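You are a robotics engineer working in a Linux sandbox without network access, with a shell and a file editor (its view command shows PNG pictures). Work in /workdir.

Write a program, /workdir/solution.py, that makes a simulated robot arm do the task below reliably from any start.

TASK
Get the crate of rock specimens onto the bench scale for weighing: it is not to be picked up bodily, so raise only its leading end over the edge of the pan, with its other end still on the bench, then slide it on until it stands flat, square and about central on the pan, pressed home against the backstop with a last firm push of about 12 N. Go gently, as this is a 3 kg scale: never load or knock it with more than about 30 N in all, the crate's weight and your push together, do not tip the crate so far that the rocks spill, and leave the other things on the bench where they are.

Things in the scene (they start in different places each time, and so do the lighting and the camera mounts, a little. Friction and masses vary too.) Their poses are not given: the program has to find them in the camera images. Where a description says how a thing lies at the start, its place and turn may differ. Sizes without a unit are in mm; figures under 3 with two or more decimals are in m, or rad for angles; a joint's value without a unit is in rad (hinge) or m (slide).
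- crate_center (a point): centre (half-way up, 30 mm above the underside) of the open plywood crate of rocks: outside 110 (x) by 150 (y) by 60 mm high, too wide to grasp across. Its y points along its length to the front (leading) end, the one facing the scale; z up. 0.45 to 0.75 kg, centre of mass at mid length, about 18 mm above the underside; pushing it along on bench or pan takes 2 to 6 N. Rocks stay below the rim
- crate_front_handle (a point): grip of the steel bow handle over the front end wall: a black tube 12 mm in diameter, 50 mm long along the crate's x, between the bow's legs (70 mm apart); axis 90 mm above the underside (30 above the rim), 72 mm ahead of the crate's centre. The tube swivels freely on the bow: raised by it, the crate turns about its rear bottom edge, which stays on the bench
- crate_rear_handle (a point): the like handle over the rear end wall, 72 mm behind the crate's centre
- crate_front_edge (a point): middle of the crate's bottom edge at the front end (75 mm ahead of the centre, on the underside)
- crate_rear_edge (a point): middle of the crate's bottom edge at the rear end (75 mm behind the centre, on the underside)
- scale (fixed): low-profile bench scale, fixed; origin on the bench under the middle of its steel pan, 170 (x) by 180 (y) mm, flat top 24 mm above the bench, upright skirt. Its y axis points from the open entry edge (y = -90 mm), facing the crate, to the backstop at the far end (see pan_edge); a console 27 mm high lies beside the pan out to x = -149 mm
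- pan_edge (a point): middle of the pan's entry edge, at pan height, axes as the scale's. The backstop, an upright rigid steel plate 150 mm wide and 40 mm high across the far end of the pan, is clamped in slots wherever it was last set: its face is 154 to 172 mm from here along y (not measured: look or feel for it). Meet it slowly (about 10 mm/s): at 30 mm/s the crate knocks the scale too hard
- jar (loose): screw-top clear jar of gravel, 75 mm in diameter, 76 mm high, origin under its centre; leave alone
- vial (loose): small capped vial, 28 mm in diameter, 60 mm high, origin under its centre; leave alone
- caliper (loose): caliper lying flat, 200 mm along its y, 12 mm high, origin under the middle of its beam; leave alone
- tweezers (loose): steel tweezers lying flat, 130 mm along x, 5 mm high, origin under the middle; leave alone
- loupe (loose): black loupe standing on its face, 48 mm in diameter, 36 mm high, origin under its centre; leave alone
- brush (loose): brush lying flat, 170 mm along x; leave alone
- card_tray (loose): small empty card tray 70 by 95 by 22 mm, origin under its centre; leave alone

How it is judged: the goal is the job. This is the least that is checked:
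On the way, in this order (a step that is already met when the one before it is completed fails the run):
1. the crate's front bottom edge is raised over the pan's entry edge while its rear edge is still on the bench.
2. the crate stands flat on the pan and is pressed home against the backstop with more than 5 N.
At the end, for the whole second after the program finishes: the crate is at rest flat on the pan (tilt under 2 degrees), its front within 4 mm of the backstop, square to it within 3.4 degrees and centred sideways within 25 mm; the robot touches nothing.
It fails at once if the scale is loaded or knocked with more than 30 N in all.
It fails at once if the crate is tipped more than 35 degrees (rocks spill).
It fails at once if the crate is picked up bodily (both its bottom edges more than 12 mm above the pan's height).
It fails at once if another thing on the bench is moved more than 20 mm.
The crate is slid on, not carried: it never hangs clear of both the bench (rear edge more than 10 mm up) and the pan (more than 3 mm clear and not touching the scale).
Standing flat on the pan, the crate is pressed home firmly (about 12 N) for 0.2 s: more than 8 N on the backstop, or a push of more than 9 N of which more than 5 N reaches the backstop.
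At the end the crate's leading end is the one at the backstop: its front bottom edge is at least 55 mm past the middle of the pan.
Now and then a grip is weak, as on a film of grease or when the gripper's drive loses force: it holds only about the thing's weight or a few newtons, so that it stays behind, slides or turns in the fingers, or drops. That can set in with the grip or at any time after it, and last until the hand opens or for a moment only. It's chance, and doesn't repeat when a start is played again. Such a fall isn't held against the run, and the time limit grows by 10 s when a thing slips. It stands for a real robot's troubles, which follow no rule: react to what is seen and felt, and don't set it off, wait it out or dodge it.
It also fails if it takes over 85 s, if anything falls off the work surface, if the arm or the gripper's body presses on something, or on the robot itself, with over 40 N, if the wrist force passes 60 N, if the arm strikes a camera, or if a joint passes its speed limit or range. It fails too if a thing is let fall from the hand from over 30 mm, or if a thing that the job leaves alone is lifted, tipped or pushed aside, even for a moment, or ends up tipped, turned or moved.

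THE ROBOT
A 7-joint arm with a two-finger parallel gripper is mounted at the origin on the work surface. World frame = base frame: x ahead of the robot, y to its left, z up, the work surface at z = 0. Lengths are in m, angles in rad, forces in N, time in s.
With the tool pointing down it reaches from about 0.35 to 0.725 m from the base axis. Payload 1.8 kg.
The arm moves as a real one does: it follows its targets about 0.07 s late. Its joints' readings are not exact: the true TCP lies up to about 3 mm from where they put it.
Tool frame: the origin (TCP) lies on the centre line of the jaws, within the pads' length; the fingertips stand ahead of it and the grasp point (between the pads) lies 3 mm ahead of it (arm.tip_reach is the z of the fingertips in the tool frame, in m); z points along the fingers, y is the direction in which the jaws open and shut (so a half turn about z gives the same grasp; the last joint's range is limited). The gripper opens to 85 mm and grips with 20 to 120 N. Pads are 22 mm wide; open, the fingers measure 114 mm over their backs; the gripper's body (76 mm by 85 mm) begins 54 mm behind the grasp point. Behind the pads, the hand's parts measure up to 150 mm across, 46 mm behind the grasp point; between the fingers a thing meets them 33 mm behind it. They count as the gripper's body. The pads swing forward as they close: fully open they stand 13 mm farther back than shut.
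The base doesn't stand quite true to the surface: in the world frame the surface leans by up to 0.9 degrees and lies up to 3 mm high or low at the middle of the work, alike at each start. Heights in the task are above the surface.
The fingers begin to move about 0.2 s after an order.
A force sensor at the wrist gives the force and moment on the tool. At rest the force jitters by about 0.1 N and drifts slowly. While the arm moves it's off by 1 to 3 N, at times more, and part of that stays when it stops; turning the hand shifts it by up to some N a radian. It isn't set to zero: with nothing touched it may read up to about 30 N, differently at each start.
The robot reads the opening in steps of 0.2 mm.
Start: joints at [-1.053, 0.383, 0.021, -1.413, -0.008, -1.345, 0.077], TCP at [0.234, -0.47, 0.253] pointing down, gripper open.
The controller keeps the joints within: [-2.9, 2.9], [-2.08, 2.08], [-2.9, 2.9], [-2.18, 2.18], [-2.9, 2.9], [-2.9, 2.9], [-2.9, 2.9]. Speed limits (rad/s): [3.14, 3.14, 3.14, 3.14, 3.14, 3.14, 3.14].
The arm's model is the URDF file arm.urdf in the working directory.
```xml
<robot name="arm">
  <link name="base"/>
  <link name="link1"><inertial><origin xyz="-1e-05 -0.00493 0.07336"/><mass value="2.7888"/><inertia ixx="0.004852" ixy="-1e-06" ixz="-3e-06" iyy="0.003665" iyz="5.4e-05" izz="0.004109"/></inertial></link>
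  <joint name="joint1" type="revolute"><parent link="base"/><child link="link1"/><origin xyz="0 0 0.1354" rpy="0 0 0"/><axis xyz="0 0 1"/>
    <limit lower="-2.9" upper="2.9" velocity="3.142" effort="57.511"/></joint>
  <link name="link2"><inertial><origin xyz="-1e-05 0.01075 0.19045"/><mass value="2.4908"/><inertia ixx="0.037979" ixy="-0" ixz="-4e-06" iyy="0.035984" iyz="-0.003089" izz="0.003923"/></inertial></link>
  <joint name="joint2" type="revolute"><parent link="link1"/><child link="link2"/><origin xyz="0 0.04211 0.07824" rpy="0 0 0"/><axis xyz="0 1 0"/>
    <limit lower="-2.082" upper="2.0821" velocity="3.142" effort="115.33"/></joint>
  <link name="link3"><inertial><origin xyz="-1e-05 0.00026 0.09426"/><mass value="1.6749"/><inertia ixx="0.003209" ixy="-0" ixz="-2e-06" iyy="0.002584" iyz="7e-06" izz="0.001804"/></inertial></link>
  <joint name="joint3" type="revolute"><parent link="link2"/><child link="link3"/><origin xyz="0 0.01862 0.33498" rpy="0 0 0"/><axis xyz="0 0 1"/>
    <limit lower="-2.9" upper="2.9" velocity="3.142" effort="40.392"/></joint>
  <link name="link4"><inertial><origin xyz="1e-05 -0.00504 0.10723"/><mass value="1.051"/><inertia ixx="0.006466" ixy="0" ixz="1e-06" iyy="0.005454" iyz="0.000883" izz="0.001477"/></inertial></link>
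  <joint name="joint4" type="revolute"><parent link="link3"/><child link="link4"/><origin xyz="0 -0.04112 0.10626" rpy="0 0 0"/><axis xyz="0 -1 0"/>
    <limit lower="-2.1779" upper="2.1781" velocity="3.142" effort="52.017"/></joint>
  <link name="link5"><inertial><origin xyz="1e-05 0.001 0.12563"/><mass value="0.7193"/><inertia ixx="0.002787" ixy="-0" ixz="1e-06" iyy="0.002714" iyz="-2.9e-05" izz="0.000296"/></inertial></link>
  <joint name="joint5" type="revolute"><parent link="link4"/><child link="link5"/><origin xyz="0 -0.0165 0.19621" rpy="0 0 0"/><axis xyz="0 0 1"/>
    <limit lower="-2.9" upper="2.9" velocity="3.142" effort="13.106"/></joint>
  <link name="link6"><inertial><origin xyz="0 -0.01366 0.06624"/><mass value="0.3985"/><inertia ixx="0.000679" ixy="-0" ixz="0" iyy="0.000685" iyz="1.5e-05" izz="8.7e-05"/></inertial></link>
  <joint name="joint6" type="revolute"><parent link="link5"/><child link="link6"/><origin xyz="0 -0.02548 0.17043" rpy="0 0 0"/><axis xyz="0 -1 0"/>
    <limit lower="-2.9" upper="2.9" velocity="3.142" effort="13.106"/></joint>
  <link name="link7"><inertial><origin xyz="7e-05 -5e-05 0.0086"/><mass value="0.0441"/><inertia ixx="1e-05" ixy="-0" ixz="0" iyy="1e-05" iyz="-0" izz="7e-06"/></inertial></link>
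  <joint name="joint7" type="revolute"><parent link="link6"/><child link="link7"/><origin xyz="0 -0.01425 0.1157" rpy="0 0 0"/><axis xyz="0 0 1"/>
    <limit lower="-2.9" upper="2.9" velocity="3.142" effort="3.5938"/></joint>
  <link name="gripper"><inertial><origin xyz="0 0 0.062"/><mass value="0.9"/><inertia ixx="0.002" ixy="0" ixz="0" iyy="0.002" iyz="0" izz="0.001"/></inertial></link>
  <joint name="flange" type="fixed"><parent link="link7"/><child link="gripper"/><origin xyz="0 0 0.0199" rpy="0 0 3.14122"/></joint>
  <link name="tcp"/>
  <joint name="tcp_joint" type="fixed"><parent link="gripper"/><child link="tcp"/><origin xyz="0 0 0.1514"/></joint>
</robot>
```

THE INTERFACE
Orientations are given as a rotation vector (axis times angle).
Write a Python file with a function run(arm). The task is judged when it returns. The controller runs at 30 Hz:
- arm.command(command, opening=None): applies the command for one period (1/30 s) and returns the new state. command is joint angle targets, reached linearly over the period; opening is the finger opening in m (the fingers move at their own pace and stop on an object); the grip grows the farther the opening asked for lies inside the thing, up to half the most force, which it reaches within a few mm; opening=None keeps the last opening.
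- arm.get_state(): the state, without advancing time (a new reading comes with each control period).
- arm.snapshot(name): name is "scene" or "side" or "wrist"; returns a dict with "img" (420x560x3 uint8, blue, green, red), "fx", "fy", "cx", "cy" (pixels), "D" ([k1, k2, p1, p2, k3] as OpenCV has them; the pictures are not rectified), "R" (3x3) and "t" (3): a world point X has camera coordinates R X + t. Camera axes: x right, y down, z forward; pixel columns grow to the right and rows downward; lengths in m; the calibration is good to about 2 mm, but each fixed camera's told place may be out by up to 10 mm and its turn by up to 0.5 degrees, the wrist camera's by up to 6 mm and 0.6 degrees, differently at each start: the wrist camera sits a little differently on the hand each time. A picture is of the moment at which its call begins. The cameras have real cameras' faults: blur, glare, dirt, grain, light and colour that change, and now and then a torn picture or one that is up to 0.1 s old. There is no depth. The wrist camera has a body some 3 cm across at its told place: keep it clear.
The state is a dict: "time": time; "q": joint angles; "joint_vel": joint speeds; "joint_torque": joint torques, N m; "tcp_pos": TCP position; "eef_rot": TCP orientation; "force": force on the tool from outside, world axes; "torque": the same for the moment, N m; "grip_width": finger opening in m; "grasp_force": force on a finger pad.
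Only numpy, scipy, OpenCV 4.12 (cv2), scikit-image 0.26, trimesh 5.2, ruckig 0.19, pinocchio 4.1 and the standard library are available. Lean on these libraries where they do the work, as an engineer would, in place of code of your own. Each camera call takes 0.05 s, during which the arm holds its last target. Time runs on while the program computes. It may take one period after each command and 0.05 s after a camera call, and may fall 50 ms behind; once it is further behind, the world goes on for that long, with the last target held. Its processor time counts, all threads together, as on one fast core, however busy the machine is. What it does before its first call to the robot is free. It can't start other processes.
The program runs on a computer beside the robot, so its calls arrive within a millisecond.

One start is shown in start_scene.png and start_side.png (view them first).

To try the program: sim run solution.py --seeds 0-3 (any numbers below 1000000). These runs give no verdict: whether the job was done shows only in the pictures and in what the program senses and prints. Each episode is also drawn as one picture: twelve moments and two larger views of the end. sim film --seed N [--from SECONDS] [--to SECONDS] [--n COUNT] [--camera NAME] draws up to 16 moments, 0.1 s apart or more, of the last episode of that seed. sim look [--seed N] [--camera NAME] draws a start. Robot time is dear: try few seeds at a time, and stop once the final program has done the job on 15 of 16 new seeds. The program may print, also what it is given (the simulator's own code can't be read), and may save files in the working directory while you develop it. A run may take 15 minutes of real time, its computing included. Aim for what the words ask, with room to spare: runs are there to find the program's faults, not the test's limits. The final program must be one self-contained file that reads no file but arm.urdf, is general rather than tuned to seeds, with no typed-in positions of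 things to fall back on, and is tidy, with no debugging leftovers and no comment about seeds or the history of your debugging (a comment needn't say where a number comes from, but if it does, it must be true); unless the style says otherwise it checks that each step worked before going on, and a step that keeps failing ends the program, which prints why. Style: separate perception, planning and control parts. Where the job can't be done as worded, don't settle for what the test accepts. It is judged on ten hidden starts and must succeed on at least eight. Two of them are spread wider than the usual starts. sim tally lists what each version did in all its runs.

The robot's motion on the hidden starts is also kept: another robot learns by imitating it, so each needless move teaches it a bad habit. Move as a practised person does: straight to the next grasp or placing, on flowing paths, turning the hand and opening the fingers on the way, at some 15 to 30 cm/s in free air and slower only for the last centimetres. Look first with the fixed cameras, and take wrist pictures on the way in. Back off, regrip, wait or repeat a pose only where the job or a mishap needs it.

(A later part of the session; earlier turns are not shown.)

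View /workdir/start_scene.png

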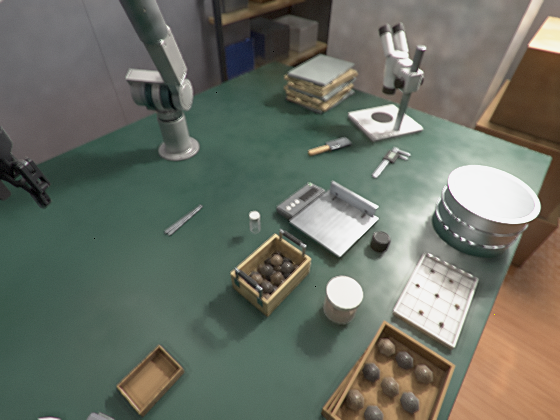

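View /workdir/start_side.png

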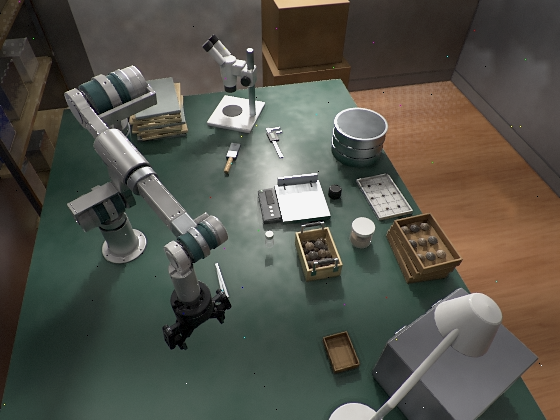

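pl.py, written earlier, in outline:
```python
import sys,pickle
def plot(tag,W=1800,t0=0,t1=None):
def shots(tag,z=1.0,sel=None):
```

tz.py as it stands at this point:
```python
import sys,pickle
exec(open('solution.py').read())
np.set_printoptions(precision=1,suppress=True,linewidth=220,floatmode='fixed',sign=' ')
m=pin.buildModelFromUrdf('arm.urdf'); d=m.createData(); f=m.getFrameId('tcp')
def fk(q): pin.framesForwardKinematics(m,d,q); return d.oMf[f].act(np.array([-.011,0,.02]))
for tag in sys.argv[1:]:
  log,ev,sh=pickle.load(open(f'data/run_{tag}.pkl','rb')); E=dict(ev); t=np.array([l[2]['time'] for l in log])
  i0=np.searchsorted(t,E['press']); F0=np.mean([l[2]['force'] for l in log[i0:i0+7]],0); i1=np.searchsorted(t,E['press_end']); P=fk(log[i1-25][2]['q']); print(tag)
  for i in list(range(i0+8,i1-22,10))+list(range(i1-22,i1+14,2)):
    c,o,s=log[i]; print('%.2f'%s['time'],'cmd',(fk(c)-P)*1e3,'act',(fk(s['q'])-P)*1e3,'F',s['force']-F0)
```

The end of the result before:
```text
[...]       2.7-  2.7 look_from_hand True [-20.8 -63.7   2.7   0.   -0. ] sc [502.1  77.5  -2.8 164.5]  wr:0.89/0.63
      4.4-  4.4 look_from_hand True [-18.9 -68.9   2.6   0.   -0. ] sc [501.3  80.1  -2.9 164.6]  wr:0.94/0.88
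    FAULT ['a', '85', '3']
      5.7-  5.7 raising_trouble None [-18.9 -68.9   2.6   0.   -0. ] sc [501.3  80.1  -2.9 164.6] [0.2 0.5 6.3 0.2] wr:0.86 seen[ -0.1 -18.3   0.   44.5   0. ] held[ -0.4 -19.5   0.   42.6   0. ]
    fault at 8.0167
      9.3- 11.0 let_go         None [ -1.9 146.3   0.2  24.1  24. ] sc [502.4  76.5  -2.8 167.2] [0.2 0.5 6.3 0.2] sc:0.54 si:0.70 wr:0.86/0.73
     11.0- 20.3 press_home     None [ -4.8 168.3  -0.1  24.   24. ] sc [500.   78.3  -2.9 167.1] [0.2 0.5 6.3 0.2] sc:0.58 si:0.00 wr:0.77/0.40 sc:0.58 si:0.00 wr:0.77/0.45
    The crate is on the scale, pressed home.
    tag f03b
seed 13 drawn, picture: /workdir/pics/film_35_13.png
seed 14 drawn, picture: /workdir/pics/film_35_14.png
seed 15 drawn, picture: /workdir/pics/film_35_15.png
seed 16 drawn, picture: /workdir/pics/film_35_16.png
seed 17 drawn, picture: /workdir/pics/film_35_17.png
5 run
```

```bash
cd /workdir; python3 -c "
from pl import *
cv2.imwrite('p.png',np.vstack([plot(t) for t in '1bbf 1eda'.split()]+[plot('f03b')[:580]]))
cv2.imwrite('w.png',grid(sum([shots(t,.8,lambda t,d:8<t<11 or t>19) for t in '1bbf f03b'.split()],[]),4))
"; python3 tz.py 72b5 1eda | awk 'NR%1==0' | tail -62
```

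View /workdir/p.png

View /workdir/w.png

```text
19.41 cmd [ 0.3  2.0  0.0] act [ 0.0 -0.3  0.1] F [-0.5 -2.7  0.3]
19.74 cmd [ 0.8  4.9  0.7] act [ 0.1 -0.2 -0.0] F [-0.8 -6.1  2.0]
20.07 cmd [ 1.3  7.9  1.6] act [ 0.0 -0.1  0.0] F [-0.0 -7.6  0.9]
20.41 cmd [  1.8  10.9   2.2] act [ 0.0 -0.1  0.0] F [ 0.3 -9.3  0.6]
20.74 cmd [  2.3  13.8   2.8] act [ 0.0 -0.0  0.0] F [  0.4 -11.1   0.7]
21.07 cmd [  2.7  16.1   3.2] act [-0.0 -0.0  0.0] F [  0.4 -12.3   0.7]
21.41 cmd [  2.8  16.7   3.2] act [ 0.0  0.0  0.0] F [  0.4 -12.7   0.9]
21.51 cmd [  2.4  14.4   2.5] act [ 0.0  0.0 -0.0] F [  0.3 -12.7   1.1]
21.57 cmd [  2.0  12.1   1.9] act [ 0.0 -0.0  0.0] F [  0.4 -12.0  -0.1]
21.64 cmd [ 1.6  9.8  1.0] act [ 0.0 -0.1  0.2] F [ 0.1 -9.9 -2.3]
21.71 cmd [ 1.2  7.5  0.1] act [-0.0 -0.1  0.1] F [ 0.5 -9.8 -1.0]
21.77 cmd [ 0.9  5.2 -0.8] act [-0.0 -0.1  0.0] F [ 0.6 -9.2  0.9]
21.84 cmd [ 0.5  2.9 -1.5] act [-0.0 -0.1 -0.0] F [ 0.3 -7.7  2.1]
21.91 cmd [ 0.1  0.6 -2.1] act [-0.0 -0.2 -0.0] F [ 0.2 -6.5  2.5]
21.98 cmd [-0.3 -1.7 -2.7] act [-0.0 -0.2 -0.0] F [ 0.0 -5.2  2.8]
22.04 cmd [-0.7 -4.0 -3.2] act [-0.0 -0.3 -0.0] F [ 0.1 -4.2  2.8]
22.11 cmd [-1.0 -6.3 -3.7] act [-0.1 -0.4 -0.3] F [-0.1 -2.7  2.0]
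22.18 cmd [-1.4 -8.6 -4.2] act [-0.5 -0.5 -1.5] F [-0.6 -0.6 -0.6]
22.24 cmd [ -1.8 -10.9  -4.8] act [-1.1 -2.3 -2.9] F [-0.5 -0.4 -0.6]
22.31 cmd [ -2.2 -13.3  -4.6] act [-1.5 -5.3 -3.9] F [-0.1  0.6  0.6]
22.38 cmd [ -2.7 -16.2  -3.7] act [-1.8 -8.8 -3.9] F [ 0.2 -0.2  0.8]
22.44 cmd [ -3.3 -19.9  -1.5] act [ -2.4 -12.9  -3.1] F [ 0.9 -0.4 -0.2]
22.51 cmd [ -4.0 -24.1   3.1] act [ -3.1 -17.2  -1.4] F [ 1.3 -0.1  0.2]
22.57 cmd [ -4.7 -28.0  10.0] act [ -4.8 -22.3   1.2] F [ 1.5 -1.2 -1.5]
22.64 cmd [ -5.2 -31.2  18.5] act [ -5.8 -27.3   7.8] F [-0.6 -2.7 -2.4]
1eda
12.23 cmd [ -2.6 -34.8   0.7] act [ -2.5 -36.8   0.6] F [ 0.0 -0.1  0.6]
12.57 cmd [ -2.2 -27.6   0.7] act [ -2.7 -28.4  -1.1] F [ 0.5 -0.7  0.1]
12.90 cmd [ -2.0 -24.6   0.7] act [ -2.3 -25.6  -0.0] F [-0.0 -0.2  0.0]
13.23 cmd [ -1.8 -21.6   0.7] act [ -2.1 -24.1   0.4] F [ 0.4 -1.6  0.9]
13.57 cmd [ -1.7 -18.6   0.8] act [ -2.2 -21.3   0.3] F [ 0.4 -3.2  1.4]
13.90 cmd [ -1.5 -15.6   0.6] act [ -1.7 -16.6   0.3] F [ 0.1 -2.9  0.1]
14.23 cmd [ -1.3 -12.6  -0.0] act [ -1.3 -13.3   0.2] F [ 0.2 -2.6  0.8]
14.57 cmd [-1.1 -9.6 -0.2] act [ -0.9 -10.3   0.1] F [-0.2 -3.1  1.0]
14.90 cmd [-0.9 -6.6 -0.1] act [-0.8 -7.2  0.1] F [-0.0 -3.0  1.8]
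15.23 cmd [-0.8 -3.7  0.2] act [-0.8 -4.2  0.0] F [ 0.0 -2.9  1.4]
15.57 cmd [-0.6 -0.7  0.2] act [-0.7 -1.2  0.0] F [ 0.1 -2.9  0.9]
15.90 cmd [-0.4  2.3  0.4] act [-0.5 -0.5 -0.0] F [-0.0 -4.7  2.3]
16.23 cmd [-0.2  5.3  1.5] act [-0.4 -0.3  0.0] F [ 0.5 -6.9  1.3]
16.57 cmd [-0.1  8.3  2.3] act [-0.3 -0.2  0.0] F [ 0.9 -8.2  0.9]
16.90 cmd [  0.1  11.3   2.9] act [-0.1 -0.1  0.0] F [ 1.0 -9.9  1.0]
17.23 cmd [  0.3  14.3   3.6] act [-0.0 -0.0  0.0] F [  1.2 -11.2   1.1]
17.57 cmd [  0.4  16.5   4.1] act [-0.0 -0.0  0.0] F [  1.2 -11.9   1.1]
17.90 cmd [  0.5  17.5   4.3] act [ 0.0 -0.0  0.0] F [  0.9 -12.5   1.0]
18.07 cmd [  0.3  14.1   3.2] act [ 0.0 -0.0  0.0] F [  0.8 -12.3   1.0]
18.13 cmd [  0.1  11.8   2.5] act [ 0.0 -0.0  0.1] F [  1.3 -11.0  -1.1]
18.20 cmd [ 0.0  9.4  1.6] act [ 0.0 -0.1  0.3] F [ 1.0 -9.2 -3.2]
18.27 cmd [-0.1  7.1  0.5] act [ 0.0 -0.1  0.3] F [ 1.5 -8.6 -3.4]
18.33 cmd [-0.3  4.8 -0.6] act [ 0.0 -0.1  0.2] F [ 1.3 -7.8 -1.2]
18.40 cmd [-0.4  2.4 -1.5] act [ 0.0 -0.2  0.1] F [ 1.5 -7.0  0.6]
18.47 cmd [-0.5  0.1 -2.3] act [-0.0 -0.2  0.1] F [ 1.4 -6.2  1.2]
18.53 cmd [-0.7 -2.2 -2.9] act [-0.1 -0.2  0.1] F [ 1.7 -4.9  1.8]
18.60 cmd [-0.8 -4.5 -3.5] act [-0.1 -0.2  0.0] F [ 2.5 -4.7  3.3]
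18.67 cmd [-1.0 -6.9 -4.0] act [-0.3 -0.3 -0.1] F [ 1.9 -2.7  3.1]
18.73 cmd [-1.1 -9.2 -4.3] act [-1.3 -0.4 -1.4] F [ 0.3 -1.1  0.2]
18.80 cmd [ -1.2 -11.5  -4.3] act [-2.5 -1.4 -2.8] F [-0.2 -0.5  0.2]
18.87 cmd [ -1.4 -14.0  -4.1] act [-2.5 -4.4 -3.6] F [-0.0 -0.9  0.1]
18.93 cmd [ -1.6 -16.9  -3.2] act [-2.2 -7.5 -3.3] F [-0.0 -0.6  1.1]
19.00 cmd [ -1.8 -20.7  -1.0] act [ -2.2 -11.7  -2.6] F [ 0.1 -0.6 -0.7]
19.07 cmd [ -2.0 -24.9   3.6] act [ -2.4 -16.3  -1.2] F [-0.5  0.2 -1.1]
19.13 cmd [ -2.3 -28.9  10.6] act [ -3.4 -22.1   1.2] F [-0.3  0.1 -1.1]
19.20 cmd [ -2.5 -32.1  19.0] act [ -3.5 -28.3   7.9] F [ 0.5 -1.9 -0.8]
```

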